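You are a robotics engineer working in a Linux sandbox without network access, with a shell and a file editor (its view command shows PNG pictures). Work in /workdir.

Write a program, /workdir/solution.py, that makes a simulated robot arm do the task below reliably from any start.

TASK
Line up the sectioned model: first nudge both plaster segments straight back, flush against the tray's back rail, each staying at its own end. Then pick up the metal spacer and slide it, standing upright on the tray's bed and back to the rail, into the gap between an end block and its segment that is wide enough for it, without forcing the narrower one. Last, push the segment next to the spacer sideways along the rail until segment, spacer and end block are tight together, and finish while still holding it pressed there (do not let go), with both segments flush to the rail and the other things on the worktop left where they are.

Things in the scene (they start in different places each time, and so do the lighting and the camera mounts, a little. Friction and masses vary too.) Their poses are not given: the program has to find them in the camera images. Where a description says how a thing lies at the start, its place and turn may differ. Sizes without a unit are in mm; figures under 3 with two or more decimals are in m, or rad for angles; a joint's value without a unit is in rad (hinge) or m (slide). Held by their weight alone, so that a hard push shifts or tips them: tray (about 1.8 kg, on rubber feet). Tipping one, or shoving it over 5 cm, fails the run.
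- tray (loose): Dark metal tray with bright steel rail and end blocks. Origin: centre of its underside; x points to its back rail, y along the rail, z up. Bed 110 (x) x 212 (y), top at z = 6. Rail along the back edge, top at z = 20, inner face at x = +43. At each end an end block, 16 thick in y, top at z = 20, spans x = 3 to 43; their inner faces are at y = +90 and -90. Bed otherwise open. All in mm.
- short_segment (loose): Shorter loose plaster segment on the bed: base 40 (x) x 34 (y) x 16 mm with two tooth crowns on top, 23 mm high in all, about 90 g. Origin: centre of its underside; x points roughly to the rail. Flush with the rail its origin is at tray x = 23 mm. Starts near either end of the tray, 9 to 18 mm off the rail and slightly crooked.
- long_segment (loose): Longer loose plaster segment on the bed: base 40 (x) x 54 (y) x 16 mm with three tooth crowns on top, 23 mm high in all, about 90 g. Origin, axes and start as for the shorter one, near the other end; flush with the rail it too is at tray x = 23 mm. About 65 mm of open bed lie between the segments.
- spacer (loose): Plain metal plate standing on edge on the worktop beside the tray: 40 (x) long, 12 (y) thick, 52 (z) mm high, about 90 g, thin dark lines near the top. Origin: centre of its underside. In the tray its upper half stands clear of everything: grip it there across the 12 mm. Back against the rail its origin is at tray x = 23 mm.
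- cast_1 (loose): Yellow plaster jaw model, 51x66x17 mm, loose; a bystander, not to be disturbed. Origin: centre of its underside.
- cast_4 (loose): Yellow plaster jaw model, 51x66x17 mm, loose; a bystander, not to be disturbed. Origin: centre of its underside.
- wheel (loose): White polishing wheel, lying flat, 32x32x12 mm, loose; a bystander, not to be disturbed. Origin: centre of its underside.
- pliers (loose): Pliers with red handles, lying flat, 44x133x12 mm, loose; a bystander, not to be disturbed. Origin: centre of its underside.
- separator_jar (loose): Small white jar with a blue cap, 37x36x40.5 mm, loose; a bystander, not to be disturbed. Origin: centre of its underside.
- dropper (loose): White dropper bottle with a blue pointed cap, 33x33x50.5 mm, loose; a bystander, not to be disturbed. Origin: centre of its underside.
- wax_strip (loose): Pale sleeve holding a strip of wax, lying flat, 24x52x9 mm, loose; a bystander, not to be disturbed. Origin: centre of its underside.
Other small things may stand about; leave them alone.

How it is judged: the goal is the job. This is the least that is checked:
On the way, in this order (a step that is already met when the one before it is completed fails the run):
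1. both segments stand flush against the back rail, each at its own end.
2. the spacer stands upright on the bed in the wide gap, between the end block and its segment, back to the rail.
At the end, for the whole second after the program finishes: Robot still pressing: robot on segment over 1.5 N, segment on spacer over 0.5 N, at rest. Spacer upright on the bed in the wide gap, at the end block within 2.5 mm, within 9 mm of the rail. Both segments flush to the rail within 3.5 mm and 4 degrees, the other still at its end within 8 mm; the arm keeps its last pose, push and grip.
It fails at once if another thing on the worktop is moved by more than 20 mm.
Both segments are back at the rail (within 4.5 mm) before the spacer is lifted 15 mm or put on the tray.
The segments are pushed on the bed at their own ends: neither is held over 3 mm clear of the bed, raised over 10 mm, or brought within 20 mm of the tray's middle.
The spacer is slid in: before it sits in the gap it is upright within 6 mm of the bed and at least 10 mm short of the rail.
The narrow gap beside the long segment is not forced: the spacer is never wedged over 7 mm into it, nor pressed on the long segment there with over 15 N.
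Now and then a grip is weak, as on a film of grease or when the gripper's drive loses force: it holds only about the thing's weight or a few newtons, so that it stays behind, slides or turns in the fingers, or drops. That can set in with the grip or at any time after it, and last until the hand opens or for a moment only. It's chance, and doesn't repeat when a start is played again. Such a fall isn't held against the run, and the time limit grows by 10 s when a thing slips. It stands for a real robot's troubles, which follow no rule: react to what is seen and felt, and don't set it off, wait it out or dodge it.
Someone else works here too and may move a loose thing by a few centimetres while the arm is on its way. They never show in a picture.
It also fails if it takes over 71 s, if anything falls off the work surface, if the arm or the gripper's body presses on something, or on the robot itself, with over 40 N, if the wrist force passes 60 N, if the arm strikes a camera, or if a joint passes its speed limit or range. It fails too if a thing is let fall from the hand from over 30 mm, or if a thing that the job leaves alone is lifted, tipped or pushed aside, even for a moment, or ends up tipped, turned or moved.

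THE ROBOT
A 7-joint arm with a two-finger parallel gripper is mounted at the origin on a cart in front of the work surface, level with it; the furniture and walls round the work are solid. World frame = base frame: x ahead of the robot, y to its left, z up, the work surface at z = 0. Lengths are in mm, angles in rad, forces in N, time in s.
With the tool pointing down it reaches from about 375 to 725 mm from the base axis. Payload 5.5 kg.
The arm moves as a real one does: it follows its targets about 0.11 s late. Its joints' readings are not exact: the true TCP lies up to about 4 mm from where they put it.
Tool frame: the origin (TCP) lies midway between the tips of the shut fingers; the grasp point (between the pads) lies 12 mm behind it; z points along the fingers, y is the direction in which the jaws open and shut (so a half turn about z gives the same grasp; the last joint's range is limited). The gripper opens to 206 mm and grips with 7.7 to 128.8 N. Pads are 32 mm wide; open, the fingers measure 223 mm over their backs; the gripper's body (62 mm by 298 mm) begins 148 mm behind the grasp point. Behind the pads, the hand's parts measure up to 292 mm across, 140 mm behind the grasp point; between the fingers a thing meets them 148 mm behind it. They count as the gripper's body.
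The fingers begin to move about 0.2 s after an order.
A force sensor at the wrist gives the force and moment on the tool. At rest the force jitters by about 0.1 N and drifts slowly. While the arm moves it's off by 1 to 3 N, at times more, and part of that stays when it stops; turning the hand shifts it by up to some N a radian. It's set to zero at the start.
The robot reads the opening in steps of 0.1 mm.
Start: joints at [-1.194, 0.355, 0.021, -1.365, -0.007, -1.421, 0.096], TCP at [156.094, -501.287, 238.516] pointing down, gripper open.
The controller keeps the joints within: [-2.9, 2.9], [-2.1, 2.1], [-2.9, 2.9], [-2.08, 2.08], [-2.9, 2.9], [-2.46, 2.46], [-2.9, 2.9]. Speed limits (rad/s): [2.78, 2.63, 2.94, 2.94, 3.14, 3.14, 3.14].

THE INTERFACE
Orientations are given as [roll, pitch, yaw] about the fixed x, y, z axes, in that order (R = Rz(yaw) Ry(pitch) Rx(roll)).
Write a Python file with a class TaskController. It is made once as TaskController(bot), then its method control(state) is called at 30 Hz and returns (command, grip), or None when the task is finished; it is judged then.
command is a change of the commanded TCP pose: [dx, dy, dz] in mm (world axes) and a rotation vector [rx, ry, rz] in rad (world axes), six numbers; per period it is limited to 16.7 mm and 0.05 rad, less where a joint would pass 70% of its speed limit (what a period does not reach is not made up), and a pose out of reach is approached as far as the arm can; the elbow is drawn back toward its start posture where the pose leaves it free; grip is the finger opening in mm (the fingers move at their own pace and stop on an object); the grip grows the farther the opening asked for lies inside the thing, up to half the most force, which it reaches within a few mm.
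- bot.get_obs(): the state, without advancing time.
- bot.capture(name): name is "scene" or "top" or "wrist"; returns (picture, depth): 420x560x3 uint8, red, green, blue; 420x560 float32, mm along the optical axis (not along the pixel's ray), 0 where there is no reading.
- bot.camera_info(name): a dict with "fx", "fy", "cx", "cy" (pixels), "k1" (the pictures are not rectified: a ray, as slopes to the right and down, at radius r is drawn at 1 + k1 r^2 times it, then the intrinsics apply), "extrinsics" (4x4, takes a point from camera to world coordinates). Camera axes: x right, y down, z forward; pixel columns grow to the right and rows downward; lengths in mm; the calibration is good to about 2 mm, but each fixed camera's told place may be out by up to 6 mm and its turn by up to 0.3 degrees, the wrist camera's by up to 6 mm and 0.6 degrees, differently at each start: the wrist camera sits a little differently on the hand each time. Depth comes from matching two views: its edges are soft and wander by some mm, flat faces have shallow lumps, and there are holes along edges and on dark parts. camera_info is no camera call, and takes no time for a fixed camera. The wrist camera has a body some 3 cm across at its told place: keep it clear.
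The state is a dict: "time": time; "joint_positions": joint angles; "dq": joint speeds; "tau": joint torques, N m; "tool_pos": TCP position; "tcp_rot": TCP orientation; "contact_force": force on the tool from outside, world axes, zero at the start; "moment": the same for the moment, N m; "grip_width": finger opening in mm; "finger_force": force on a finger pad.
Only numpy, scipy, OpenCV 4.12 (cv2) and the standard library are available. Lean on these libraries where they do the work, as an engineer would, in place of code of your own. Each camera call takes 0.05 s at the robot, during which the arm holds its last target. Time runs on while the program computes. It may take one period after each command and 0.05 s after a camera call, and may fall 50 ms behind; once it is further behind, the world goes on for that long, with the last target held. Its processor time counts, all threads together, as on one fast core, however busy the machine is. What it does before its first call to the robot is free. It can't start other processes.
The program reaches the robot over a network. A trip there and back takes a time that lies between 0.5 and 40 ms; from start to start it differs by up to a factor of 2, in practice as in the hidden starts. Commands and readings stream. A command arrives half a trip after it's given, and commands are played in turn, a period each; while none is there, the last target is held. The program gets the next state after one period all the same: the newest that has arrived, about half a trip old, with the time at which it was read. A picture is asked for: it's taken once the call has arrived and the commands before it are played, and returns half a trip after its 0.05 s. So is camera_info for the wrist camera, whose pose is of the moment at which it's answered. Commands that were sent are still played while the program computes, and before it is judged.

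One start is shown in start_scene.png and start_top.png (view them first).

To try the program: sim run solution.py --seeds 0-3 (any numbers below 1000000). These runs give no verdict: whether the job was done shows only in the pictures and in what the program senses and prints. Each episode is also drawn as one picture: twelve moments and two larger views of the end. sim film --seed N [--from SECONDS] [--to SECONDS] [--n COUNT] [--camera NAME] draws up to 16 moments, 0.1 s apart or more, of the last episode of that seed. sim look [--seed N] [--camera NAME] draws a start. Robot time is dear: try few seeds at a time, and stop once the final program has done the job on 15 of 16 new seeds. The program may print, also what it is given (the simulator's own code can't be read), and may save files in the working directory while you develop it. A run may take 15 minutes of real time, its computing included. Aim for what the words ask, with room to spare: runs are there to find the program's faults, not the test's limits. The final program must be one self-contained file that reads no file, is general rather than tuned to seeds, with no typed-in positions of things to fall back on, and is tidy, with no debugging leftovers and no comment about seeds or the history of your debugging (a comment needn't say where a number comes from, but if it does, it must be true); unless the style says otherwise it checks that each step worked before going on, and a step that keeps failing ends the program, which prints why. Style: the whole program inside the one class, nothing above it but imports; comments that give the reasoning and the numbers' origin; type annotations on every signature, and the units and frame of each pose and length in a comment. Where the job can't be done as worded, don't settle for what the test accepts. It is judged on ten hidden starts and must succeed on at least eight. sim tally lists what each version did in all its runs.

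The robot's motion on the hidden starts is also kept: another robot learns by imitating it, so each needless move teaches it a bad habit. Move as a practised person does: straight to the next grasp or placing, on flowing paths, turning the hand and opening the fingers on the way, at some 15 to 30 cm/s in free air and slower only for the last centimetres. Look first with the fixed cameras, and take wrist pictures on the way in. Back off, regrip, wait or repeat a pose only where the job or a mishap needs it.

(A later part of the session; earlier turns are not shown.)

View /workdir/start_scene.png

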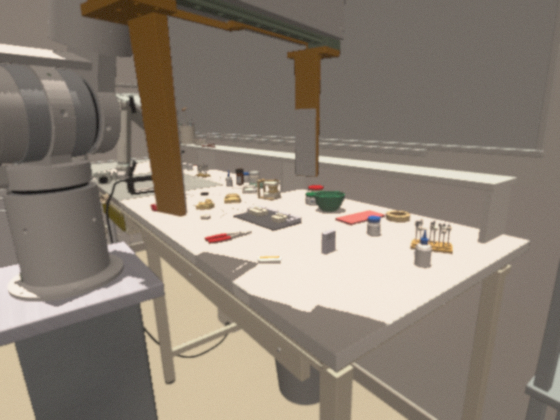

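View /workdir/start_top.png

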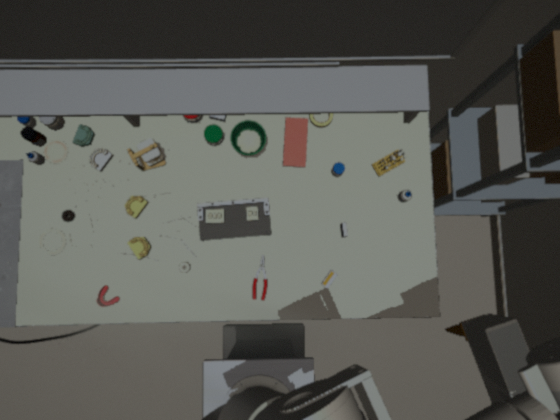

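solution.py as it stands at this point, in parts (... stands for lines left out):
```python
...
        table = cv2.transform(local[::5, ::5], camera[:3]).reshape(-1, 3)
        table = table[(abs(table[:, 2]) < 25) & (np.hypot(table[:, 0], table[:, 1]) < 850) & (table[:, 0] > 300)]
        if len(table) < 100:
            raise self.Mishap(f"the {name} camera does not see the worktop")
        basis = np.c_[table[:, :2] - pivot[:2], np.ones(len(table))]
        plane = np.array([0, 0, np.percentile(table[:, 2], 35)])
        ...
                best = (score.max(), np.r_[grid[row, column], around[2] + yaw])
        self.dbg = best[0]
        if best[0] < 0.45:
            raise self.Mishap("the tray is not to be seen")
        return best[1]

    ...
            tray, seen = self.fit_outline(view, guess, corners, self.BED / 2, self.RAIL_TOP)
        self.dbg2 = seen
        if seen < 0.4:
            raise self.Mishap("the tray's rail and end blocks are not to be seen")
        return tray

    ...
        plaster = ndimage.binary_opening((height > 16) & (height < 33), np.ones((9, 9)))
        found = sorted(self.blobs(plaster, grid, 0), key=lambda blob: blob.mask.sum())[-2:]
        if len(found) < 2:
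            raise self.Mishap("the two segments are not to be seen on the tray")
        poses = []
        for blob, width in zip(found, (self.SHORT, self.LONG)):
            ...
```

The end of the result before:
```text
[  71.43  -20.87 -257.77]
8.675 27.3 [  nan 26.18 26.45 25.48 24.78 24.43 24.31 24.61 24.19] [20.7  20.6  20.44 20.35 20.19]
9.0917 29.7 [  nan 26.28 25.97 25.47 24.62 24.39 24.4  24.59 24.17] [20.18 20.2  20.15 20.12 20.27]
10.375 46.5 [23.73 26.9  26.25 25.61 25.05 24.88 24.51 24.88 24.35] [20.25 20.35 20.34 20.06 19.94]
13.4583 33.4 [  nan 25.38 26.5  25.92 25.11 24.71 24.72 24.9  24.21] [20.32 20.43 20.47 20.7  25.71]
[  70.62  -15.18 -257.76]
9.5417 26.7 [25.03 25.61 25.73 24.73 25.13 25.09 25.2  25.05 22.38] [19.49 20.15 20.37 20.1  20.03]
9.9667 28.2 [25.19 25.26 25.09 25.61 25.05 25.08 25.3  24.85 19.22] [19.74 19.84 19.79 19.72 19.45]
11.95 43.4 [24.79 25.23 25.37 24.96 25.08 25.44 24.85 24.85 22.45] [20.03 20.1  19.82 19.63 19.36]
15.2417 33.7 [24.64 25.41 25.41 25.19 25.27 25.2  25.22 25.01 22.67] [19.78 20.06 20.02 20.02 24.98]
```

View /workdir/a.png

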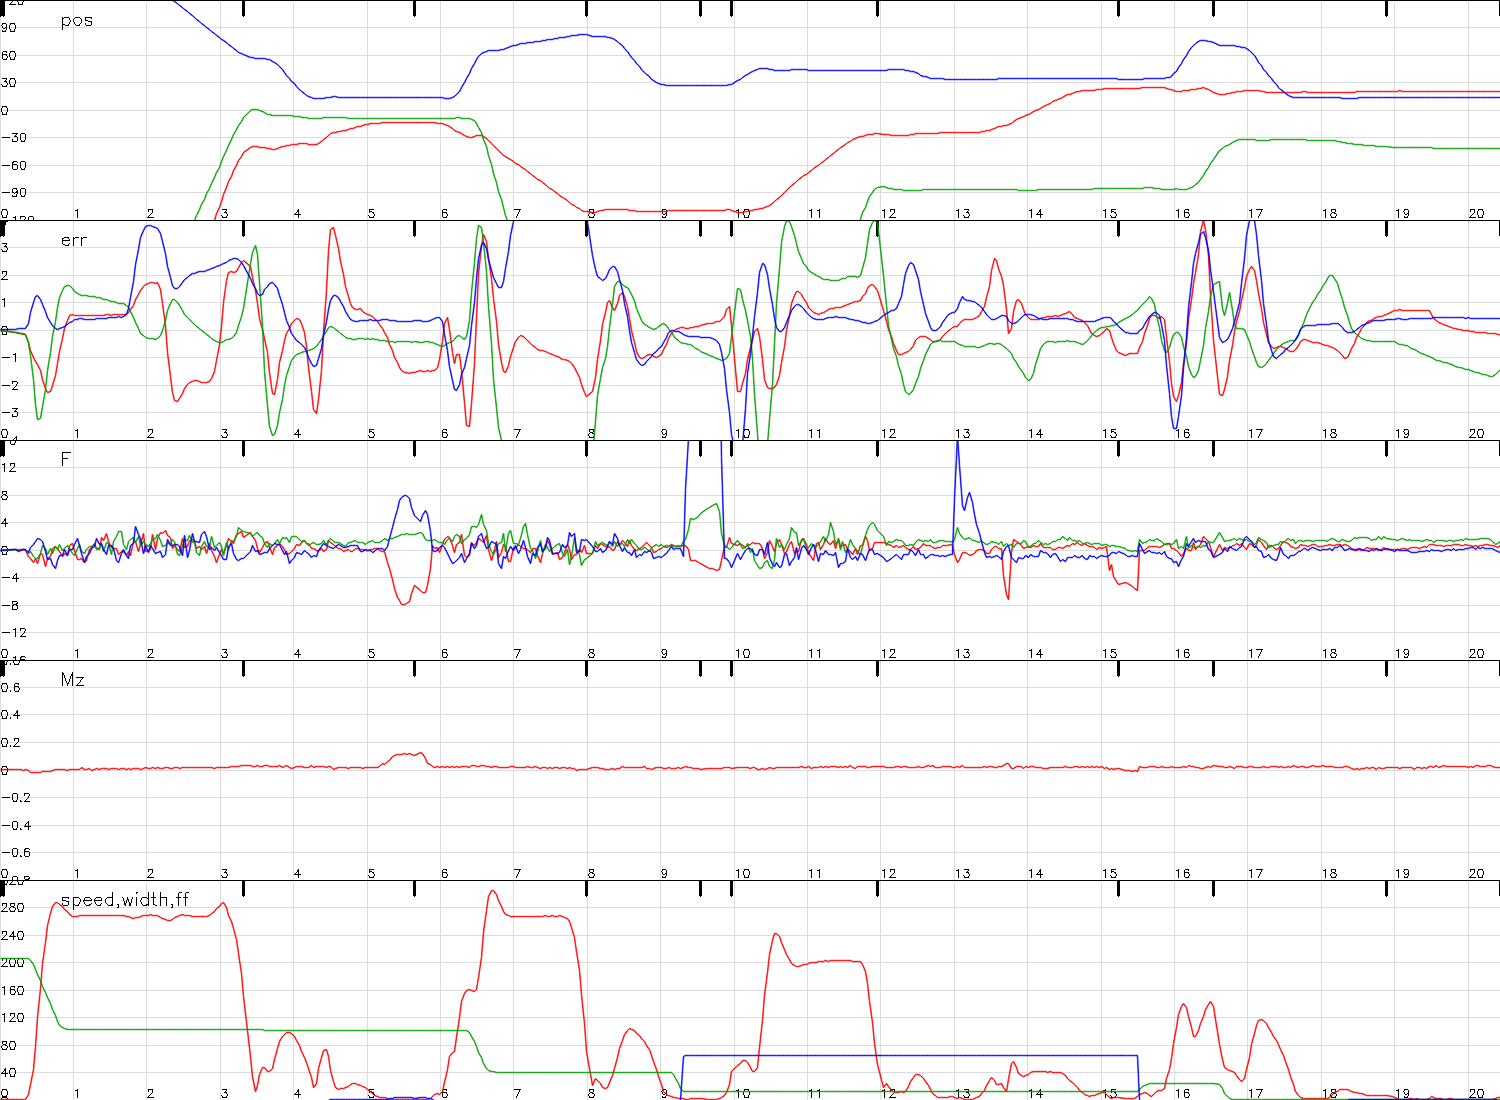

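```bash
cd /workdir; cat > solution.py <<'E'
from collections.abc import Callable, Iterator, Sequence
from types import SimpleNamespace
from typing import Any

import cv2
import numpy as np
from scipy import ndimage
from scipy.spatial.transform import Rotation


class TaskController:
    """Pushes both segments to the rail, slides the spacer into the wide gap and presses the row tight.

    Units: mm, rad, N, s. The world frame is the robot's base frame, with the worktop at z = 0.
    A "frame" is (x, y, yaw) of a thing standing on the worktop, in the world unless said otherwise.
    A "pose" is (x, y, z, yaw) of the TCP in the world, with the fingers pointing down.
    The "hand frame" is the frame under the TCP: x toward the wrist camera, y along the jaws' travel.

    The steps are generators that yield once per control period. They move a leading point along
    straight legs; the commanded pose is a running average of it, which rounds the corners and
    ramps the speed, so that legs flow into each other and can be re-aimed under way.
    """

    PERIOD = 1 / 30  # s

    # From the task's description, mm in the tray's frame.
    TRAY_HALF_X, TRAY_HALF_Y, BED = 55.0, 106.0, 6.0
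    RAIL_X, RAIL_TOP = 43.0, 20.0
    BLOCK_X, BLOCK_Y = 3.0, 90.0
    FLUSH_X = 23.0  # centre of a segment or of the spacer when it is at the rail
    BASE_TOP = 22.0  # top of a segment's base
    # From the task's description, sizes in mm.
    DEPTH = 40.0  # along x, of both segments and of the spacer
    SHORT, LONG = 34.0, 54.0  # the segments, along y
    THICK, TALL = 12.0, 52.0  # the spacer
    PAD_HALF = 16.0  # half a finger's width
    FINGER = 8.5  # a finger's thickness: (223 over the backs - 206 of opening) / 2

    # Heights of the fingertips, mm.
    PUSH_Z = 13.0  # world: about half-way up a segment's base, 7 clear of the bed
    OVER_TRAY_Z = 48.0  # world: 19 above the crowns
    GRIP_Z = 27.0  # above the spacer's underside: on its upper half, and 4 above the crowns in the gap
    HOVER_Z = 70.0  # above the spacer's underside: 18 above its top

    CARRY = 17.0  # mm under the carried spacer: clears the bed and the flat things (12 high at most)
    STAGE_X = -26.0  # mm, tray frame: the spacer stands on the bed here, 9 before the gap's mouth

    FAST, NEAR, CLOSE = 260.0, 150.0, 90.0  # mm/s: in free air, near things, between things
    TURN_RATE = 0.9  # rad/s

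    class Mishap(Exception):
        """A step did not work; the text says why."""

    def __init__(self, bot: Any) -> None:
        self.bot = bot
        self.script = self.job()
        self.blend = np.hanning(17)[1:-1] / np.hanning(17).sum()  # weights of the 0.5 s running average
        self.rays: dict[str, np.ndarray] = {}  # per camera: each pixel's ray at depth 1, camera frame
        self.holding = False  # the fingers are shut on the spacer
        self.seated = False  # the spacer has been slid into the gap

    def control(self, state: dict[str, Any]) -> tuple[np.ndarray, float] | None:
        self.state = state
        try:
            next(self.script)
        except StopIteration:
            return None
        except self.Mishap as why:
            print(f"Stopped: {why}")
            return None
        self.trail = np.vstack([self.trail[1:], self.lead])
        # Kept under the limits per period (16.7 mm, 0.05 rad), since what is cut off would be lost.
        step = self.blend @ self.trail - self.sent
        step /= max(1.0, np.linalg.norm(step[:3]) / 14.0, abs(step[3]) / 0.045)
        self.sent = self.sent + step
        return np.r_[step[:3], 0.0, 0.0, step[3]], self.opening

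    # ------------------------------------------------------------------ the job

    def job(self) -> Iterator[None]:
        self.sent = self.hand()  # pose last commanded
        self.halt(self.sent)
        self.opening = self.state["grip_width"]
        self.overview = self.look("top")
        self.calibrate_wrist()
        # The whole of the arm's reach is searched: 375 to 725 mm from the base, and half a tray more.
        reach = np.array([(375.0 + 725.0) / 2, 0.0, 0.0])
        self.tray = self.match_tray(self.overview, reach, (300, 560), np.arange(-90, 91, 5), 4.0, True)
        self.candidates = self.spacer_candidates(self.overview)
        self.spacer = self.next_candidate()
        yield from self.attempt("pushing the segments back", self.push_segments, 3)
        yield from self.attempt("fitting the spacer", self.fit_spacer, 5)

    def attempt(self, what: str, step: Callable[[], Iterator[None]], tries: int) -> Iterator[None]:
        for count in range(1, tries + 1):
            try:
                yield from step()
                return
            except self.Mishap as why:
                print(f"{self.state['time']:.1f} s, {what}, try {count}: {why}")
            yield from self.get_clear()
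        raise self.Mishap(f"{what} failed {tries} times")

    def get_clear(self) -> Iterator[None]:
        """After a mishap: stop, stand the spacer down if it is held, and rise above everything."""
        self.halt(self.hand())
        yield from self.wait(0.2)
        if self.holding:
            yield from self.stand_down()
        yield from self.go(np.r_[self.lead[:2], max(self.lead[2], self.BED + self.HOVER_Z), self.lead[3]],
                           self.CLOSE, 35.0)
        yield from self.wait(0.2)

    def push_segments(self) -> Iterator[None]:
        """One finger behind the middle of each segment: equally deep, they reach the rail together."""
        self.opening = 65 + (self.SHORT + self.LONG) / 2 - self.FINGER  # some 65 mm lie between them
        yield from self.swoop(self.at(self.tray, -58, 0, self.OVER_TRAY_Z), 0.0)
        self.survey_tray(self.look("wrist"))
        yield from self.go(self.behind_segments(14, self.OVER_TRAY_Z - 8), self.NEAR)
        aim = self.behind_segments(8, self.PUSH_Z)
        yield from self.go(aim, self.CLOSE)
        # The hand trails the lead and is still above the segments: a last look, slow and close.
        self.survey_tray(self.look("wrist"))
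        if np.linalg.norm(self.behind_segments(8, self.PUSH_Z) - aim) > 6:
            raise self.Mishap("the tray has been moved")
        middle = (self.short[1] + self.long[1]) / 2
        self.opening = abs(self.short[1] - self.long[1]) - self.FINGER
        flush = self.FLUSH_X - self.DEPTH / 2 - self.PAD_HALF  # tray x of the TCP at the push's end
        yield from self.go(self.behind_segments(3, self.PUSH_Z), 25.0)
        yield from self.go(self.at(self.tray, flush - 2.5, middle, self.PUSH_Z), 28.0)
        yield from self.wait(0.2)
        # 6 N is well over the segments' friction and under a third of the loaded tray's weight.
        yield from self.press((1, 0), 6.0, 8.0, 0.15)
        self.survey_tray(self.look("wrist"))
        self.note("pushed", self.to_frame(self.tray, self.hand()[:2]), self.short, self.long)
        yield from self.go(self.at(self.tray, flush - 6, middle, self.PUSH_Z + 3), 50.0)
        self.check_segments()
        yield from self.go(self.at(self.tray, flush - 10, middle, self.HOVER_Z - 8), self.NEAR)

    def behind_segments(self, margin: float, z: float) -> np.ndarray:
        """Pose at height z with a finger before each segment, `margin` mm short of the nearer one."""
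        x = min(self.short[0], self.long[0]) - self.DEPTH / 2 - self.PAD_HALF - margin
        return self.at(self.tray, x, (self.short[1] + self.long[1]) / 2, z)

    def check_segments(self) -> None:
        for name, segment in (("short", self.short), ("long", self.long)):
            # The camera reads a segment at the rail to about 1 mm and 0.03 rad.
            if segment[0] < self.FLUSH_X - 2.0 or abs(segment[2]) > 0.09:
                raise self.Mishap(f"the {name} segment is not flush with the rail")

    def wide_gap(self) -> tuple[float, float]:
        """Middle (tray y) and width, in mm, of the gap between the short segment and its end block."""
        edge = abs(self.short[1]) + self.SHORT / 2
        return np.sign(self.short[1]) * (edge + self.BLOCK_Y) / 2, self.BLOCK_Y - edge

    def fit_spacer(self) -> Iterator[None]:
        if not self.seated:
            yield from self.grip_spacer()
            yield from self.carry_spacer()
            yield from self.slide_spacer()
        yield from self.press_row()

    def grip_spacer(self) -> Iterator[None]:
        self.opening = 44.0  # 16 mm spare on each side, and the camera sees in between the fingers
        if np.linalg.norm(self.spacer[:2] - self.lead[:2]) > 100:
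            yield from self.swoop(self.over_spacer(self.HOVER_Z), 40.0)
            self.find_spacer(self.look("wrist"), 90)  # only to re-aim; a finger may hide it from here
        yield from self.go(self.over_spacer(self.HOVER_Z), self.NEAR)
        yield from self.wait(0.2)
        if not self.find_spacer(self.look("wrist"), 70):
            yield from self.search_spacer()
        if np.linalg.norm(self.spacer[:2] - self.lead[:2]) > 5 or abs(self.spacer[2] - self.lead[3]) > 0.15:
            yield from self.go(self.over_spacer(self.HOVER_Z - 4), self.NEAR)
        yield from self.go(self.over_spacer(self.GRIP_Z), self.CLOSE)
        yield from self.wait(0.27)
        self.note("grip", self.spacer)
        self.opening = self.THICK - 8  # far enough inside for the full grip
        self.holding = True
        # The arm is very stiff at rest and creeps as it settles. Asking for a little lift as the
        # fingers shut keeps it from grinding the clamped spacer into the worktop.
        yield from self.wait(0.17)
        self.shift(np.array([0.0, 0.0, 1.0, 0.0]))
        for _ in range(30):
            if self.state["finger_force"] > 5 or self.state["grip_width"] < self.THICK + 1:
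                break
            yield from self.wait(self.PERIOD)
        yield from self.wait(0.07, 40.0)
        self.feel_spacer()

    def over_spacer(self, height: float) -> np.ndarray:
        """Pose in line with the spacer, the fingertips `height` mm above its underside."""
        return self.at(self.spacer, 0, 0, self.floor(self.spacer[:2]) + height)

    def floor(self, xy: np.ndarray) -> float:
        """Height in mm of what a thing would stand on at world `xy`: the bed or the worktop."""
        return self.BED if self.off_tray(xy) == 0 else 0.0

    def off_tray(self, xy: np.ndarray) -> np.ndarray:
        """Distance in mm of world points `xy` from the tray's footprint."""
        beyond = abs(self.to_frame(self.tray, xy)) - [self.TRAY_HALF_X, self.TRAY_HALF_Y]
        return np.linalg.norm(np.maximum(beyond, 0), axis=-1)

    def search_spacer(self) -> Iterator[None]:
        """The spacer is not under the hand: look from higher and farther back, clear of the fingers."""
        yield from self.go(self.at(self.spacer, -70, 0, 120), self.NEAR)
        yield from self.wait(0.35)
        if not self.find_spacer(self.look("wrist"), 160):
            self.spacer = self.next_candidate()
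            raise self.Mishap("no upright spacer stands where it was expected")
        yield from self.go(self.over_spacer(self.HOVER_Z), self.NEAR)

    def next_candidate(self) -> np.ndarray:
        if not self.candidates:
            raise self.Mishap("no upright spacer is to be seen")
        return self.candidates.pop(0)

    def carry_spacer(self) -> Iterator[None]:
        """Bring the gripped spacer to the open bed before the wide gap, just above it."""
        gap_y, _ = self.wide_gap()
        x, y = self.to_frame(self.tray, self.spacer[:2])
        if self.floor(self.spacer[:2]) and abs(y - gap_y) < 4 and x > self.STAGE_X - 6:
            return  # gripped anew on its way into the gap
        # From beside or behind the tray, the way leads round the front of the near end block.
        side = np.sign(y) * (self.TRAY_HALF_Y + 30)
        way = [(self.STAGE_X - 6, side)] if x > self.STAGE_X - 6 and abs(y) > self.TRAY_HALF_Y else []
        route = self.to_world(self.tray, [(x, y), *way, (self.STAGE_X - 2, gap_y)])
        z = self.GRIP_Z + max(self.CARRY, self.tallest_along(route) + 12)
        self.note("carry", z, x, y)
        yield from self.go(self.at(self.spacer, 0, 0, z), self.CLOSE, 40.0)
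        yield from self.wait(0.1, 40.0)

        # The hold is looked at once the spacer is up, and again while there is room to stop short of
        # the bed's edge, where a spacer that had slid down would trip.
        due = [lambda hand: hand[2] > z - 7, lambda hand: self.off_tray(hand[:2]) < 75]

        def watch() -> None:
            self.feel_spacer()
            if due and due[0](self.hand()):
                due[:] = [test for test in due if not test(self.hand())]
                view = self.look("wrist")
                self.check_hold(view)
                if not due:
                    self.check_tray_stayed(view)

        for xy in route[1:]:
            yield from self.go(np.r_[xy, z, self.tray[2]], self.NEAR + 20, 10.0, watch)
        yield from self.go(self.at(self.tray, self.STAGE_X, gap_y, self.BED + self.GRIP_Z + 6),
                           max(25.0, 2 * (z - self.BED - self.GRIP_Z - 6)), 10.0, watch)

    def tallest_along(self, route: np.ndarray) -> float:
        """Height in mm of the tallest bystander within 45 mm of a route (world xy), from above."""
        spots = np.vstack([np.linspace(a, b, 40) for a, b in zip(route, route[1:])])
        xy = (spots[:, None] + self.grid(np.zeros(3), (45, 45), 9.0).reshape(-1, 2))
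        height = self.sample(self.overview, self.overview.height, xy, 20.0)
        other = ((np.linalg.norm(xy - spots[:, None], axis=2) <= 45) & (height < 120)
                 & (self.off_tray(xy) > 15) & (np.linalg.norm(xy - route[0], axis=2) > 45))
        return float(height[other].max(initial=0.0))

    def check_tray_stayed(self, view: SimpleNamespace) -> None:
        seen = self.match_tray(view, self.tray, (159, 195), np.arange(-15, 16, 3), 3.0, False)
        self.note("tray?", seen - self.tray)
        if np.linalg.norm(seen[:2] - self.tray[:2]) > 10:
            self.tray = seen
            raise self.Mishap("the tray has been moved")

    def slide_spacer(self) -> Iterator[None]:
        """Land the spacer on the bed, slide it up to the rail and let go of it."""
        yield from self.wait(0.2, 10.0, self.feel_spacer)
        view = self.look("wrist")
        on_bed, nose = self.check_hold(view)
        self.survey_tray(view)
        self.check_segments()
        gap_y, width = self.wide_gap()
        self.note("gap", gap_y, width, on_bed, nose, self.short, self.long)
        if width < self.THICK + 1.5:
            raise self.Mishap(f"the gap beside the short segment is only {width:.1f} mm wide")
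        start = max(self.STAGE_X + 1, self.to_frame(self.tray, self.lead[:2])[0])
        yield from self.go(self.at(self.tray, start, gap_y, on_bed + 0.8), 20.0, 10.0, self.feel_spacer)
        yield from self.wait(0.2, 20.0, self.feel_spacer)
        tare = self.state["contact_force"]

        def ride() -> None:
            # About 2 N keeps the spacer on the bed; the arm's 15 N/mm or so leave no doing that by
            # position. Sideways it is trimmed onto the gap's middle and yields to the gap's walls.
            self.feel_spacer()
            _, side_force, up_force = self.force(tare)
            rise = np.clip(0.8 * (up_force - 2.0), -2.0, 6.0) if self.sent[2] > on_bed - 2 or up_force > 2 else 0.0
            drift = 2.0 * (gap_y - self.to_frame(self.tray, self.hand()[:2])[1])
            drift += side_force - np.clip(side_force, -2.0, 2.0)
            self.shift(np.r_[self.turn(self.tray[2]) @ [0.0, np.clip(drift, -4, 4)], rise, 0.0] * self.PERIOD)

        end = self.RAIL_X - nose  # tray x of the TCP with the spacer at the rail
        yield from self.go(self.at(self.tray, max(start, end - 2.5), gap_y, self.lead[2]), 38.0, 9.0, ride)
        yield from self.wait(0.2, 12.0, ride)
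        yield from self.press((1, 0), 2.5, 6.0, 0.03, ride)
        self.note("rail", self.to_frame(self.tray, self.hand()[:2]), self.hand()[2])
        self.opening = self.THICK + 12
        self.holding, self.seated = False, True
        self.spacer = np.r_[self.to_world(self.tray, [self.FLUSH_X, gap_y]), self.tray[2]]
        yield from self.wait(0.17, 40.0)
        yield from self.go(self.at(self.tray, end - 2, gap_y, self.BED + self.HOVER_Z - 5), self.NEAR - 30, 40.0)

    def feel_spacer(self) -> None:
        if abs(self.state["grip_width"] - self.THICK) > 2.5:
            raise self.Mishap("the spacer is not squarely between the fingers")

    def check_hold(self, view: SimpleNamespace) -> tuple[float, float]:
        """Make sure the spacer hangs as it was gripped.

        Returns the TCP's world z at which it stands on the bed, and the hand-frame x of its front, in mm.
        """
        top, nose, tilt = self.measure_hold(view)
        self.note("hold", top, nose, tilt, self.state["finger_force"])
        if not (abs(self.TALL - top - self.GRIP_Z) < 4 and abs(nose - self.DEPTH / 2) < 5 and abs(tilt) < 0.08):
            raise self.Mishap("the spacer has slipped in the fingers")
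        return self.BED + self.TALL - top, nose

    def stand_down(self) -> Iterator[None]:
        """Lower a badly held spacer onto what is under it and let go: it rights itself on its base."""
        top, _, tilt = self.measure_hold(self.look("wrist"))
        self.spacer = self.lead[[0, 1, 3]]
        floor = self.BED if self.off_tray(self.spacer[:2]) < self.THICK / 2 else 0.0
        clearance = self.lead[2] + top - self.TALL - self.DEPTH / 2 * abs(np.nan_to_num(tilt)) - floor
        self.note("stand down", top, tilt, clearance)
        if clearance > 2:
            yield from self.go(self.lead - [0, 0, clearance - 1.5, 0], 40.0, 40.0)
            yield from self.wait(0.2, 40.0)
        self.opening = self.THICK + 12
        self.holding = False
        yield from self.wait(0.3, 40.0)

    def press_row(self) -> Iterator[None]:
        """With the back of the shut fingers, push the short segment and the spacer up to the end block."""
        side = np.sign(self.short[1])
        inner = self.short[1] - side * (self.SHORT / 2 + self.FINGER + 8)
        # The fingers stay 6 mm off the rail. They edge toward it as they push, so that their friction
        # draws the segment to the rail and not away from it.
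        yield from self.go(self.at(self.tray, self.FLUSH_X - 4, inner, self.BED + self.HOVER_Z - 10), self.NEAR - 30)
        self.opening = 0.0
        yield from self.go(self.at(self.tray, self.FLUSH_X - 4, inner, self.PUSH_Z), self.CLOSE)
        self.check_seated(self.look("wrist"))
        tight = side * (self.BLOCK_Y - self.THICK - self.SHORT - self.FINGER)  # tray y of the TCP
        yield from self.wait(0.1)
        yield from self.go(self.at(self.tray, self.FLUSH_X - 2.5, tight - side * 2.5, self.PUSH_Z), 25.0, 10.0)
        yield from self.wait(0.2)
        # 6 N leaves room for the sensor's 3 N of offset, and does not shift the tray.
        pressing = yield from self.press((0, side), 6.0, 8.0, 0.4)
        _, spacer_y = self.check_seated(self.look("wrist"))
        self.note("tight", self.to_frame(self.tray, self.hand()[:2]), self.short, self.long)
        self.check_segments()
        if not pressing or abs(spacer_y) < self.BLOCK_Y - self.THICK / 2 - 2:
            raise self.Mishap("the row is not tight")
        print("Done: segment, spacer and end block are pressed together.")

    def check_seated(self, view: SimpleNamespace) -> np.ndarray:
        """Make sure the spacer stands in the wide gap at the rail; returns its tray-frame (x, y) in mm."""
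        self.survey_tray(view)
        found = self.find_spacer(view, 60)
        x, y = place = self.to_frame(self.tray, self.spacer[:2])
        self.note("seated", found, place, self.spacer[2] - self.tray[2])
        if not found or x < self.FLUSH_X - 4 or abs(y - self.wide_gap()[0]) > 6:
            self.seated = False
            raise self.Mishap("the spacer does not stand in the gap at the rail")
        return place

    # ------------------------------------------------------------------ moving

    def hand(self) -> np.ndarray:
        """The measured pose."""
        return np.r_[self.state["tool_pos"], self.state["tcp_rot"][2]]

    def force(self, tare: np.ndarray) -> np.ndarray:
        """Force on the hand beyond `tare` (world axes), in N along the hand frame's axes."""
        force = self.state["contact_force"] - tare
        return np.r_[force[:2] @ self.turn(self.sent[3]), force[2]]

    def halt(self, pose: np.ndarray) -> None:
        self.lead = pose.copy()
        self.trail = np.tile(pose, (len(self.blend), 1))

    def shift(self, change: np.ndarray) -> None:
        """Change the commanded pose at once, without the running average's delay."""
        self.lead = self.lead + change
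        self.trail = self.trail + change

    def wait(self, seconds: float, limit: float = 18.0, each: Callable[[], None] | None = None) -> Iterator[None]:
        """Let the hand follow for a while, calling `each` every period.

        A sideways force of over `limit` N is a mishap, and so is an upward one of over twice that.
        """
        for _ in range(round(seconds / self.PERIOD)):
            force = self.state["contact_force"]
            if np.hypot(force[0], force[1]) > limit or force[2] > 2 * limit:
                raise self.Mishap(f"the hand ran into something ({np.linalg.norm(force):.0f} N)")
            if each:
                each()
            yield

    def go(self, goal: np.ndarray, speed: float, limit: float = 18.0,
           each: Callable[[], None] | None = None) -> Iterator[None]:
        """Lead straight to the pose `goal` at `speed` mm/s. The hand arrives about 0.4 s later."""
        way = goal - self.lead
        periods = max(1, round(max(np.linalg.norm(way[:3]) / speed, abs(way[3]) / self.TURN_RATE) / self.PERIOD))
        for _ in range(periods):
            self.lead = self.lead + way / periods
            yield from self.wait(self.PERIOD, limit, each)

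    def swoop(self, goal: np.ndarray, short: float) -> Iterator[None]:
        """Cross to `short` mm before the pose `goal`: turned early, and slowed for a picture at the end."""
        way = np.r_[(self.lead - goal)[:3], 0.0]
        length = max(np.linalg.norm(way), 1.0)
        if length > short + 100:
            yield from self.go(goal + way * (short + 70) / length, self.FAST)
        yield from self.go(goal + way * min(short / length, 1.0), self.NEAR)

    def press(self, axis: tuple[float, float], force: float, travel: float, hold: float,
              each: Callable[[], None] | None = None) -> Iterator[None]:
        """Creep along a level `axis` (hand frame) until about `force` N have pushed back for `hold` s.

        Returns whether that happened within `travel` mm.
        """
        direction = np.r_[self.turn(self.lead[3]) @ axis, 0.0, 0.0]
        tare = self.state["contact_force"]
        gone = held = 0.0
        for _ in range(round(4.0 / self.PERIOD)):
            share = -self.force(tare)[:2] @ axis / force
            step = 6.0 * np.clip(1 - share, -1, 1) * self.PERIOD  # 6 mm/s while nothing is felt
            gone += step
            held = held + self.PERIOD if share > 0.8 else 0.0
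            if held >= hold or gone > travel:
                break
            self.shift(step * direction)
            yield from self.wait(self.PERIOD, 20.0, each)
        return held >= hold

    # ------------------------------------------------------------------ frames

    @staticmethod
    def turn(yaw: float) -> np.ndarray:
        return np.array([[np.cos(yaw), -np.sin(yaw)], [np.sin(yaw), np.cos(yaw)]])

    def to_world(self, frame: np.ndarray, xy: Sequence | np.ndarray) -> np.ndarray:
        return np.asarray(xy, float) @ self.turn(frame[2]).T + frame[:2]

    def to_frame(self, frame: np.ndarray, xy: np.ndarray) -> np.ndarray:
        return (xy - frame[:2]) @ self.turn(frame[2])

    def at(self, frame: np.ndarray, x: float, y: float, z: float) -> np.ndarray:
        """The pose at (x, y) in `frame` and at world height z, turned as the frame is."""
        return np.r_[self.to_world(frame, [x, y]), z, frame[2]]

    def grid(self, frame: np.ndarray, half: Sequence[float], cell: float) -> np.ndarray:
        """World xy of a raster centred on `frame`: rows along its x, `half` mm each way, `cell` mm apart."""
        return self.to_world(frame, np.dstack(np.mgrid[-half[0]:half[0] + 0.1:cell, -half[1]:half[1] + 0.1:cell]))

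    @staticmethod
    def tool_matrix(state: dict[str, Any]) -> np.ndarray:
        """4x4 from the tool frame to the world."""
        tool = np.eye(4)
        tool[:3, :3] = Rotation.from_euler("xyz", state["tcp_rot"]).as_matrix()
        tool[:3, 3] = state["tool_pos"]
        return tool

    # ------------------------------------------------------------------ seeing

    def unproject(self, name: str, info: dict[str, Any], depth: np.ndarray) -> np.ndarray:
        """Each pixel's point in the camera's frame, mm. Small holes are filled, large ones are NaN."""
        if name not in self.rays:
            v, u = np.indices(depth.shape, np.float32)
            lens = np.array([[info["fx"], 0, info["cx"]], [0, info["fy"], info["cy"]], [0, 0, 1]])
            slopes = cv2.undistortPoints(np.dstack([u, v]).reshape(-1, 1, 2), lens, np.array([info["k1"], 0, 0, 0]))
            self.rays[name] = np.dstack([slopes.reshape(*depth.shape, 2), np.ones_like(u)])
        weight = cv2.GaussianBlur((depth > 0).astype(np.float32), (9, 9), 1.5)
        filled = cv2.GaussianBlur(depth, (9, 9), 1.5) / np.where(weight > 0, weight, np.nan)
        return self.rays[name] * np.where(depth > 0, depth, filled)[..., None]

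    def calibrate_wrist(self) -> None:
        """Find how the wrist camera really sits (`mount`: camera to tool frame) from the open fingers.

        The pads' faces and the fingers' fronts are planes at known places. With them as the reference,
        the errors of the mount and of the joint readings drop out of what is measured near the hand.
        """
        _, depth = self.bot.capture("wrist")
        self.lens = self.bot.camera_info("wrist")
        state = self.bot.get_obs()
        told = np.linalg.inv(self.tool_matrix(state)) @ self.lens["extrinsics"]
        x, y, z = cv2.transform(self.unproject("wrist", self.lens, depth), told[:3])[depth > 0].T
        corners = []  # tool-frame (x, y) of each finger's inner front edge, as seen
        for side in (-1, 1):
            finger = (abs(y - side * state["grip_width"] / 2) < 24) & (abs(x) < 28) & (z > -120) & (z < -20)
            if finger.sum() < 500:
                raise self.Mishap("the wrist camera does not see the fingers")
            pad_y = np.median(y[finger & (z > -70)])
            corners.append([np.median(x[finger & (abs(side * (y - pad_y) - 9.5) < 4.5)]), pad_y])
        fix = np.eye(4)
        fix[:2, :2] = self.turn(np.arctan2(*np.subtract(corners[1], corners[0])))
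        fix[:2, 3] = [self.PAD_HALF, 0] - fix[:2, :2] @ np.mean(corners, 0)
        self.mount = fix @ told

    def look(self, name: str) -> SimpleNamespace:
        """Take a picture and level it on the worktop, which takes out the camera's error of tilt and height.

        The view holds each pixel's world point and height, the camera (4x4 to the world), and for the
        wrist camera the hand frame and the TCP's z at the moment of the picture.
        """
        before = self.bot.get_obs()
        picture, depth = self.bot.capture(name)
        if name == "wrist":
            # The picture is from the start of the call's 0.05 s; what the call took beyond that and a
            # few ms of slack went by on the network before it, with the hand moving on.
            after = self.bot.get_obs()
            share = max(0.0, 1 - 0.058 / max(after["time"] - before["time"], 0.058))
            tool = self.tool_matrix(before)
            tool[:3, 3] += share * (after["tool_pos"] - before["tool_pos"])
            info, camera, pivot = self.lens, tool @ self.mount, tool[:3, 3]
        else:
            info = self.bot.camera_info(name)
            camera, pivot = info["extrinsics"], info["extrinsics"][:3, 3] * [1, 1, 0]
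        local = self.unproject(name, info, depth)
        table = cv2.transform(local[::5, ::5], camera[:3]).reshape(-1, 3)
        table = table[(abs(table[:, 2]) < 25) & (np.hypot(table[:, 0], table[:, 1]) < 850) & (table[:, 0] > 300)]
        if len(table) < 100:
            raise self.Mishap(f"the {name} camera does not see the worktop")
        basis = np.c_[table[:, :2] - pivot[:2], np.ones(len(table))]
        plane = np.array([0, 0, np.percentile(table[:, 2], 35)])
        for band in (6, 4, 3):  # mm: narrowing, so that the bed and the things drop out of the fit
            flat = abs(basis @ plane - table[:, 2]) < band
            plane = np.linalg.lstsq(basis[flat], table[flat, 2], rcond=None)[0]
        level = np.eye(4)
        level[:3, :3] = Rotation.from_rotvec([-plane[1], plane[0], 0]).as_matrix()
        level[:3, 3] = pivot - level[:3, :3] @ pivot - [0, 0, plane[2]]
        camera = level @ camera
        points = cv2.transform(local, camera[:3])
        return SimpleNamespace(picture=picture, points=points, height=points[..., 2].copy(), camera=camera,
                               info=info, hand=np.r_[pivot[:2], before["tcp_rot"][2]], hand_z=pivot[2])

    @staticmethod
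    def sample(view: SimpleNamespace, image: np.ndarray, xy: np.ndarray, z: float | np.ndarray) -> np.ndarray:
        """Values of `image` where the world points (xy, z) are drawn in `view`; NaN outside it."""
        world = np.dstack([xy, np.broadcast_to(z, xy.shape[:2])]).astype(np.float32)
        local = cv2.transform(world, np.linalg.inv(view.camera)[:3])
        right, down = local[..., 0] / local[..., 2], local[..., 1] / local[..., 2]
        bulge = 1 + view.info["k1"] * (right ** 2 + down ** 2)
        u = view.info["fx"] * right * bulge + view.info["cx"]
        v = view.info["fy"] * down * bulge + view.info["cy"]
        return cv2.remap(image.astype(np.float32, copy=False), u.astype(np.float32), v.astype(np.float32),
                         cv2.INTER_LINEAR, borderValue=np.nan)

    @staticmethod
    def blobs(mask: np.ndarray, grid: np.ndarray, yaw: float) -> list[SimpleNamespace]:
        """The patches of a raster: frame (x along the length, nearest to `yaw`), size in mm, and mask."""
        labels, _ = ndimage.label(mask)
        found = []
        for label, box in enumerate(ndimage.find_objects(labels), 1):
            spots = grid[box][labels[box] == label]
            if len(spots) >= 12:
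                spread, axes = np.linalg.eigh(np.cov(spots.T))
                heading = yaw + (np.arctan2(axes[1, 1], axes[0, 1]) - yaw + np.pi / 2) % np.pi - np.pi / 2
                size = np.sqrt(12 * abs(spread[::-1]))  # a filled rectangle's variance is side^2 / 12
                found.append(SimpleNamespace(frame=np.r_[spots.mean(0), heading], size=size, mask=labels == label))
        return found

    def fit_outline(self, view: SimpleNamespace, frame: np.ndarray, corners: np.ndarray,
                    foot: float, top: float) -> tuple[np.ndarray, float]:
        """Refine the frame of an upright prism from the steps in height along its outline.

        `corners` run anticlockwise, mm in the prism's frame; `foot` and `top` are world heights.
        Averaging along the outline beats the wander of the depth's edges. Returns the frame and the
        share of the outline that was seen in its place.
        """
        spots, normals = [], []
        for a, b in zip(corners, np.roll(corners, -1, 0)):
            length = np.linalg.norm(b - a)
            along = (b - a) / length
            run = np.linspace(3, length - 3, int(length / 2))  # the corners are blurred
            spots.append(a + np.outer(run, along))
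            normals.append(np.tile([along[1], -along[0]], (len(run), 1)))
        spots, normals = np.vstack(spots), np.vstack(normals)
        lever = spots[:, 0] * normals[:, 1] - spots[:, 1] * normals[:, 0]
        across = np.arange(-4, 4.1, 0.5)  # mm: no farther, or it would span the narrow gap
        middle = (foot + top) / 2
        for _ in range(3):
            spot, normal = self.to_world(frame, spots), normals @ self.turn(frame[2]).T
            # Half the height is read half-way up a side that faces the camera, else at the top's edge.
            facing = ((view.camera[:2, 3] - spot) * normal).sum(1) > 0
            profile = self.sample(view, view.height, spot[:, None] + across[:, None] * normal[:, None],
                                  np.where(facing, middle, top)[:, None]) - middle
            falls = (profile[:, :-1] > 0) & (profile[:, 1:] <= 0)
            good = (falls.sum(1) == 1) & (profile.max(1) < top - middle + 6)  # one step, nothing taller
            if good.sum() < 12:
                return frame, 0.0
            index = falls[good].argmax(1)
            high, low = profile[good, index], profile[good, index + 1]
            miss = across[index] + 0.5 * high / (high - low)
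            # Unknowns: x, y, yaw and an even swelling by blur; damped, for when whole sides are hidden.
            rows = np.c_[normal[good], lever[good], np.ones(good.sum())]
            change = np.linalg.solve(rows.T @ rows + np.diag([0.01, 0.01, 4.0, 4.0]), rows.T @ miss)
            frame = frame + change[:3]
        return frame, float(np.sum(abs(miss - rows @ change) < 2) / len(spots))

    def box(self, width: float) -> np.ndarray:
        """Corners of a segment or of the spacer, `width` mm along y, in its own frame."""
        return np.array([[1, -1], [1, 1], [-1, 1], [-1, -1]]) * [self.DEPTH / 2, width / 2]

    def match_tray(self, view: SimpleNamespace, around: np.ndarray, half: tuple[float, float],
                   degrees: np.ndarray, cell: float, by_shade: bool) -> np.ndarray:
        """The tray's frame to about `cell` mm, sought `half` mm and `degrees` round the frame `around`.

        The heights are matched with the tray's relief. From afar they are lumpy, so the dark bed is
        matched too; from near by it is not, because the hand's shadow is as dark.
        """
        grid = self.grid(around, half, cell)
        height = np.nan_to_num(self.sample(view, view.height, grid, self.RAIL_TOP))
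        layers = [np.where(height > 35, self.BED, np.clip(height, 0, self.RAIL_TOP))]  # the hand is blanked
        if by_shade:
            layers.append(np.log1p(np.nan_to_num(self.sample(view, view.picture.max(2), grid, self.BED))))
        cells = np.ceil(np.array([88, 124]) / cell).astype(int)  # the tray and a rim of worktop
        best_score, best = -1.0, around
        for yaw in np.radians(degrees):
            x, y = self.grid(np.array([0, 0, -yaw]), cells * cell, cell).transpose(2, 0, 1)
            bed = (abs(x) < self.TRAY_HALF_X) & (abs(y) < self.TRAY_HALF_Y)
            segments = (abs(x - 10) < 20) & (abs(abs(y) - 55) < 20)  # roughly, whichever is where
            raised = bed & ((x > self.RAIL_X) | (x > self.BLOCK_X) & (abs(y) > self.BLOCK_Y) | segments)
            models = (np.where(raised, self.RAIL_TOP, self.BED * bed), ~bed | raised)
            score = np.mean([cv2.matchTemplate(layer.astype(np.float32), model.astype(np.float32),
                                               cv2.TM_CCOEFF_NORMED) for layer, model in zip(layers, models)], 0)
            if score.max() > best_score:
                row, column = np.unravel_index(score.argmax(), score.shape) + cells
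                best_score, best = score.max(), np.r_[grid[row, column], around[2] + yaw]
        if best_score < 0.45:
            raise self.Mishap("the tray is not to be seen")
        return best

    def survey_tray(self, view: SimpleNamespace) -> None:
        """Measure `tray` (world) and the frames `short` and `long` (in the tray's frame) in a wrist view."""
        x0, x1, x2, y0, y1 = self.BLOCK_X, self.RAIL_X, self.TRAY_HALF_X, self.BLOCK_Y, self.TRAY_HALF_Y
        rail = np.array([[x2, -y1], [x2, y1], [x0, y1], [x0, y0], [x1, y0], [x1, -y0], [x0, -y0], [x0, -y1]])
        rough = self.match_tray(view, self.tray, (159, 195), np.arange(-15, 16, 3), 3.0, False)
        self.tray, seen = self.fit_outline(view, rough, rail, self.BED / 2, self.RAIL_TOP)
        self.note("tray", self.tray, rough - self.tray, seen)
        if seen < 0.5:
            raise self.Mishap("the tray's rail and end blocks are not to be seen")
        grid = self.grid(self.tray, (self.RAIL_X - 2, self.BLOCK_Y - 2), 1.0)
        height = self.sample(view, view.height, grid, self.BASE_TOP)
        # Between half a base's height and just over the crowns; thin rims of taller things are opened away.
        plaster = ndimage.binary_opening((height > 16) & (height < 33), np.ones((9, 9)))
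        found = sorted(self.blobs(plaster, grid, 0.0), key=lambda blob: blob.mask.sum())[-2:]
        if len(found) < 2:
            raise self.Mishap("the two segments are not to be seen on the tray")
        frames = []
        for blob, width in zip(found, (self.SHORT, self.LONG)):
            rough = np.r_[blob.frame[:2], self.tray[2]]
            frame, seen = self.fit_outline(view, rough, self.box(width), self.BED, self.BASE_TOP)
            if seen < 0.2:
                raise self.Mishap("a segment is not to be made out")
            frames.append(np.r_[self.to_frame(self.tray, frame[:2]), frame[2] - self.tray[2]])
        self.short, self.long = frames

    def spacer_candidates(self, view: SimpleNamespace) -> list[np.ndarray]:
        """Frames of the tall, thin, colourless things in reach round the tray, the likeliest first."""
        grid = self.grid(self.tray, (300, 540), 3.0)
        height = np.nan_to_num(self.sample(view, view.height, grid, 40.0))
        saturation = self.sample(view, cv2.cvtColor(view.picture, cv2.COLOR_RGB2HSV)[..., 1], grid, 40.0)
        ranked = []
        for blob in self.blobs(height > 22, grid, self.tray[2]):
            # From so far the blur makes the spacer look some 38 x 15 mm and 46 mm high.
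            misfit = (abs(blob.size[0] - 38) / 8 + abs(blob.size[1] - 15) / 4
                      + abs(np.percentile(height[blob.mask], 90) - 46) / 8 + saturation[blob.mask].mean() / 40)
            if misfit < 6 and 330 < np.hypot(*blob.frame[:2]) < 770 and self.off_tray(blob.frame[:2]) > 0:
                ranked.append((misfit, blob.frame))
        self.note("cands", self.tray, ranked)
        return [frame for _, frame in sorted(ranked, key=lambda item: item[0])]

    def find_spacer(self, view: SimpleNamespace, within: float) -> bool:
        """Update the frame `spacer` if a wrist view shows it upright within `within` mm of there."""
        level = self.TALL + self.BED / 2  # its top, on the worktop or on the bed
        grid = self.grid(self.spacer, (within, within), 1.0)
        tall = abs(self.sample(view, view.height, grid, level) - level) < 10
        for blob in self.blobs(ndimage.binary_opening(tall, np.ones((4, 4))), grid, self.tray[2]):
            if abs(blob.size[0] - self.DEPTH) < 8 and abs(blob.size[1] - self.THICK) < 6:
                floor = self.floor(blob.frame[:2])
                frame, seen = self.fit_outline(view, blob.frame, self.box(self.THICK), floor, floor + self.TALL)
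                if seen > 0.4:
                    self.note("spacer", frame, frame - self.spacer, seen)
                    self.spacer = frame
                    return True
        return False

    def measure_hold(self, view: SimpleNamespace) -> tuple[float, float, float]:
        """How the spacer sits in the fingers, from its top between them and its front before them.

        Returns the top's height above the TCP and the front's hand-frame x in mm, and the front's
        tilt in rad; NaN for what is not there.
        """
        points = view.points[np.hypot(*(view.points[..., :2] - view.hand[:2]).transpose(2, 0, 1)) < 45]
        (x, y), z = self.to_frame(view.hand, points[:, :2]).T, points[:, 2] - view.hand_z
        # The camera sits toward +y, so the finger on that side hides half of the top.
        on_top = (abs(y + 1.5) < 2) & (abs(x - 8) < 6) & (z > -3) & (z < 45)
        if on_top.sum() < 10:
            return np.nan, np.nan, np.nan
        top = float(np.median(z[on_top]))
        on_front = (abs(y) < 3) & (x > 5) & (z < top - 6) & (z > top - 34)
        if on_front.sum() < 15:
            return top, np.nan, np.nan
        tilt, nose = np.polyfit(z[on_front], x[on_front], 1)
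        return top, float(nose), float(tilt)

    def note(self, *a):
        pass
E
cat solution.py devtail.py > dev.py; sim run dev.py --seeds 1-4
```

```text
seed 1: ran (27.86 s, 0.1 s of it while the program computed)
  peaks (forces smoothed over 0.04 s; joint_speed as a share of its limit): {'wrist_N': 18.85, 'joint_speed': 0.32}
  printed:
    0.00 cands [610.   112.     0.26] [(np.float64(3.5192841464781797), array([ 589.32, -444.52,    0.22])), (np.float64(1.09032494890756), array([ 586.26, -284.85,   -0.44]))]
    3.27 tray [609.47 103.12   0.22] [-0.04 -0.59 -0.01] 0.993421052631579
    3.73 tray [609.49 103.32   0.22] [-0.02 -0.2   0.  ] 1.0
    5.58 tray [609.84 103.35   0.22] [-0.35 -0.04  0.  ] 0.8421052631578947
    5.58 pushed [-12.86  -1.33] [ 22.82 -55.25  -0.  ] [23.75 54.67 -0.01]
    7.60 spacer [ 585.81 -285.18   -0.35] [-0.45 -0.32  0.09] 1.0
    8.12 spacer [ 586.48 -287.13   -0.32] [ 0.67 -1.95  0.03] 0.75
    8.91 grip [ 586.48 -287.13   -0.32]
    9.34 carry 50.90851974487305 -107.52850434378365 -376.1085355689821
    9.91 hold 25.615768409711812 20.13369893126898 -0.008528374106194534 64.29365158081055
    11.30 hold 25.056615033861974 21.157857660918985 -0.02278382564308505 64.29290771484375
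    11.30 tray? [ 0.65 -2.93  0.  ]
    12.28 hold 24.79442520703188 20.215695499835768 -0.005900177490878327 64.29346919059753
    12.28 tray [610.4  103.06   0.22] [-0.57  0.29 -0.  ] 0.8289473684210527
    12.28 gap -81.15629583252843 17.687408334943143 33.20557479296812 20.215695499835768 [ 23.4  -55.31  -0.  ] [22.18 55.43 -0.01]
    14.74 rail [ 22.81 -80.19] 33.31214123707379
    16.34 tray [610.15 103.3    0.22] [ 0.25 -0.23 -0.  ] 0.7302631578947368
    16.3 s, fitting the spacer, try 1: a segment is not to be made out
    17.82 tray [610.36 103.39   0.22] [-0.21 -0.09  0.  ] 0.7171052631578947
    17.82 spacer [650.83  29.36   0.22] [0.25 0.46 0.  ] 1.0
    17.82 seated True [ 23.38 -81.06] 0.004402396474705889
    19.71 tray [610.36 103.17   0.22] [ 0.65 -2.71 -0.  ] 0.6842105263157895
    19.7 s, fitting the spacer, try 2: a segment is not to be made out
    21.60 tray [610.39 103.31   0.22] [-0.03 -0.14 -0.  ] 0.8322368421052632
    21.60 seated False [ 23.25 -81.01] 0.003015271856168733
    21.6 s, fitting the spacer, try 3: the spacer does not stand in the gap at the rail
    23.98 spacer [784.89  64.26   0.03] [134.06  34.9   -0.2 ] 0.6346153846153846
    26.19 grip [784.89  64.26   0.03]
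    26.6 s, fitting the spacer, try 4: the hand ran into something (43 N)
    Stopped: the hand ran into something (43 N)
    log 42146
seed 2: ran (13.28 s, 0.09 s of it while the program computed)
  peaks (forces smoothed over 0.04 s; joint_speed as a share of its limit): {'wrist_N': 30.28, 'joint_speed': 0.24}; upsets: ['spacer was moved 19 mm at 6.4 s']
  printed:
    0.00 cands [586.   -16.    -0.17] [(np.float64(2.0785700062240116), array([ 506.38, -329.94,    0.01]))]
    2.90 tray [575.86 -18.04  -0.21] [ 0.76  0.65 -0.02] 0.9967105263157895
    3.32 tray [575.77 -18.08  -0.21] [ 0.09  0.03 -0.  ] 1.0
    5.08 tray [575.79 -17.92  -0.21] [-0.02 -0.16  0.  ] 0.8421052631578947
    5.08 pushed [-13.39  -0.9 ] [ 21.8  -52.96   0.02] [22.99 54.8   0.  ]
    6.83 spacer [ 517.32 -336.41    0.23] [10.94 -6.46  0.22] 1.0
    7.38 spacer [ 516.66 -336.72    0.19] [-0.66 -0.31 -0.04] 0.6730769230769231
    8.16 grip [ 516.66 -336.72    0.19]
    8.59 carry 50.05311584472656 8.54195884360457 -324.12468032716566
    9.12 hold 26.06798496611379 21.202409871809106 -0.0012312787169395547 64.30124044418335
    10.18 hold 25.207171860718212 21.3942107611066 -0.015375021336037454 64.30131912231445
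    10.18 tray? [0. 0. 0.]
    11.13 hold 25.104455475356986 21.26524266861031 -0.016780777064901754 64.30194139480591
    11.13 tray [576.04 -17.85  -0.21] [-0.25 -0.07 -0.  ] 0.8125
    11.13 gap -80.08604776523126 19.827904469537472 32.895544524643014 21.26524266861031 [ 24.12 -53.17   0.03] [23.31 56.14  0.02]
    12.0 s, fitting the spacer, try 1: the hand ran into something (42 N)
    Stopped: the hand ran into something (42 N)
    log 40773
seed 3: ran (31.57 s, 0.09 s of it while the program computed)
  peaks (forces smoothed over 0.04 s; joint_speed as a share of its limit): {'wrist_N': 10.14, 'joint_speed': 0.21}; upsets: ['spacer was moved 25 mm at 1.4 s']
  printed:
    0.00 cands [566.     8.     0.09] [(np.float64(1.8427371974932254), array([ 520.31, -232.48,    0.06]))]
    2.87 tray [560.43  14.61   0.04] [-0.93 -1.15 -0.  ] 0.9967105263157895
    3.32 tray [559.63  14.16   0.04] [ 0.8   0.45 -0.  ] 1.0
    5.34 tray [560.41  15.03   0.04] [-0.78 -0.87  0.  ] 0.8388157894736842
    5.34 pushed [-12.69  -1.79] [ 22.88 -54.43   0.03] [23.55 54.93  0.01]
    7.38 spacer [ 505.12 -204.12   -0.03] [-15.19  28.36  -0.08] 0.9038461538461539
    8.33 grip [ 505.12 -204.12   -0.03]
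    8.77 carry 48.394744873046875 -63.54827461378536 -216.8944456340398
    9.30 hold 25.27990936028752 20.193008967009767 -0.03455380009997845 64.38790440559387
    9.72 hold 25.000155694900542 20.212928427242456 -0.029798694645427292 64.38888788223267
    9.72 tray? [ 0.11 -3.    0.  ]
    10.63 hold 24.87904049633174 19.925186052907833 -0.004551434647694184 64.38935279846191
    10.63 tray [560.74  14.99   0.04] [-0.33  0.03 -0.  ] 0.8322368421052632
    10.63 gap -80.9123116483177 18.175376703364606 33.12095950366826 19.925186052907833 [ 23.47 -54.82   0.  ] [23.31 55.78 -0.03]
    13.22 rail [ 22.92 -81.21] 33.09491975509439
    14.82 tray [560.84  15.16   0.04] [-0.11 -0.16  0.  ] 0.694078947368421
    14.82 spacer [587.1  -65.56   0.01] [ 0.15 -0.62 -0.03] 0.8846153846153846
    14.82 seated True [ 23.35 -81.6 ] -0.021739984188278
    17.01 tray [560.91  14.75   0.04] [-0.06  0.41 -0.  ] 0.6776315789473685
    17.0 s, fitting the spacer, try 1: a segment is not to be made out
    18.89 tray [560.74  14.87   0.04] [ 0.17 -0.12 -0.  ] 0.743421052631579
    18.89 spacer [582.23 -73.92   0.06] [-4.87 -8.36  0.04] 0.8846153846153846
    18.89 seated True [ 18.05 -89.55] 0.019903776035704215
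    18.9 s, fitting the spacer, try 2: the spacer does not stand in the gap at the rail
    20.38 spacer [585.52 -72.31  -0.  ] [ 3.28  1.61 -0.06] 0.5961538461538461
    21.17 grip [585.52 -72.31  -0.  ]
    21.60 carry 46.24769067764282 21.394038458316466 -88.06656266052394
    22.03 hold 26.767440150370362 19.22259043236524 0.004235515690307787 63.72244119644165
    22.03 tray? [ 0.23 -6.    0.  ]
    22.68 hold 26.589401273586432 19.856595025200352 -0.01731945850678503 63.72256278991699
    22.68 tray [561.14  10.28   0.03] [-0.17 -1.41  0.01] 0.8355263157894737
    22.7 s, fitting the spacer, try 3: the short segment is not flush with the rail
    22.94 stand down 26.53794061707675 -0.025922969494654738 12.681796762896042
    24.66 spacer [536.39 -72.08   0.02] [-0.48 -3.17 -0.02] 1.0
    25.44 grip [536.39 -72.08   0.02]
    26.07 hold 25.320503085943535 19.72572975215684 0.00274047460956756 17.440010905265808
    26.07 tray [561.35  10.4    0.02] [-0.2  -0.12  0.  ] 0.8388157894736842
    26.1 s, fitting the spacer, try 4: the short segment is not flush with the rail
    26.33 stand down 25.27862153756017 0.018428333352746032 0.09164605153828376
    27.58 spacer [536.69 -73.08   0.02] [ 0.66 -0.91  0.01] 0.8076923076923077
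    28.37 grip [536.69 -73.08   0.02]
    29.00 hold 25.2418001416642 19.835259492501383 -0.0027343350107573053 64.36961531639099
    29.00 tray [561.28  10.14   0.03] [ 0.07  0.25 -0.01] 0.8388157894736842
    29.0 s, fitting the spacer, try 5: the short segment is not flush with the rail
    29.26 stand down 25.092720631855023 -0.032721958764167856 -0.36363718341796414
    Stopped: fitting the spacer failed 5 times
    log 42299
seed 4: stopped at 27.03 s: the force at the wrist passed 60 N (27.03 s, 0.09 s of it while the program computed)
  peaks (forces smoothed over 0.04 s; joint_speed as a share of its limit): {'wrist_N': 62.17, 'joint_speed': 0.33}
  printed:
    0.00 cands [622.    -4.    -0.26] [(np.float64(1.5293402251518868), array([ 524.7 , -278.65,    0.19])), (np.float64(5.366026825965837), array([ 544.89, -406.01,   -1.36]))]
    3.03 tray [625.9   -6.16  -0.21] [1.89 0.6  0.  ] 1.0
    3.55 tray [624.94  -5.65  -0.21] [ 0.96 -0.5   0.  ] 1.0
    5.38 tray [625.88  -5.92  -0.21] [-0.94  0.27 -0.  ] 0.8355263157894737
    5.38 pushed [-12.93  -0.84] [ 22.78 -54.4   -0.  ] [23.55 54.93 -0.  ]
    7.55 spacer [ 529.19 -279.31    0.3 ] [ 4.49 -0.66  0.11] 0.6730769230769231
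    8.33 grip [ 529.19 -279.31    0.3 ]
    8.77 carry 47.871646881103516 -36.48958868499905 -287.6795867741056
    9.33 hold 25.346548656352816 20.955574758845643 -0.029312072934544738 33.72607111930847
    10.12 hold 25.51350731147933 21.03845548228125 -0.0256307872964963 33.72499465942383
    10.12 tray? [0. 0. 0.]
    11.01 hold 25.562401551510824 20.617430461134703 0.005659691512910114 33.72548818588257
    11.01 tray [626.06  -5.37  -0.21] [-0.18 -0.55 -0.  ] 0.8322368421052632
    11.01 gap -80.77207123573426 18.45585752853148 32.437598448489176 20.617430461134703 [ 23.21 -54.54  -0.02] [23.69 55.36 -0.02]
    13.46 rail [ 21.84 -80.86] 31.884035744943347
    15.06 tray [626.34  -5.03  -0.22] [-0.28 -0.34  0.01] 0.6907894736842105
    15.06 spacer [631.61 -90.05  -0.25] [-0.18 -0.89 -0.05] 0.8846153846153846
    15.06 seated True [ 23.4  -81.91] -0.0379151376135245
    16.77 tray [626.    -5.26  -0.22] [ 0.34  0.23 -0.  ] 0.6776315789473685
    16.8 s, fitting the spacer, try 1: a segment is not to be made out
    18.67 tray [625.73  -6.87  -0.22] [-0.37 -1.32  0.01] 0.6743421052631579
    18.67 seated False [ 24.04 -79.84] -0.032337962740462356
    18.7 s, fitting the spacer, try 2: the spacer does not stand in the gap at the rail
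    21.07 spacer [791.79 -26.56   0.25] [160.17  63.49   0.51] 0.4423076923076923
    23.46 grip [791.79 -26.56   0.25]
    23.9 s, fitting the spacer, try 3: the spacer is not squarely between the fingers
    24.06 stand down 12.009016035096824 0.21752660045608993 -15.141260446044747
    25.38 spacer [787.03 -27.7    0.12] [-4.76 -3.2  -0.13] 0.4807692307692308
    26.27 grip [787.03 -27.7    0.12]
    26.67 carry 73.92041778564453 161.92733141961082 15.177683271502193
seed 1 drawn, picture: /workdir/pics/film_15_1.png
seed 2 drawn, picture: /workdir/pics/film_15_2.png
seed 3 drawn, picture: /workdir/pics/film_15_3.png
seed 4 drawn, picture: /workdir/pics/film_15_4.png
4 run
```

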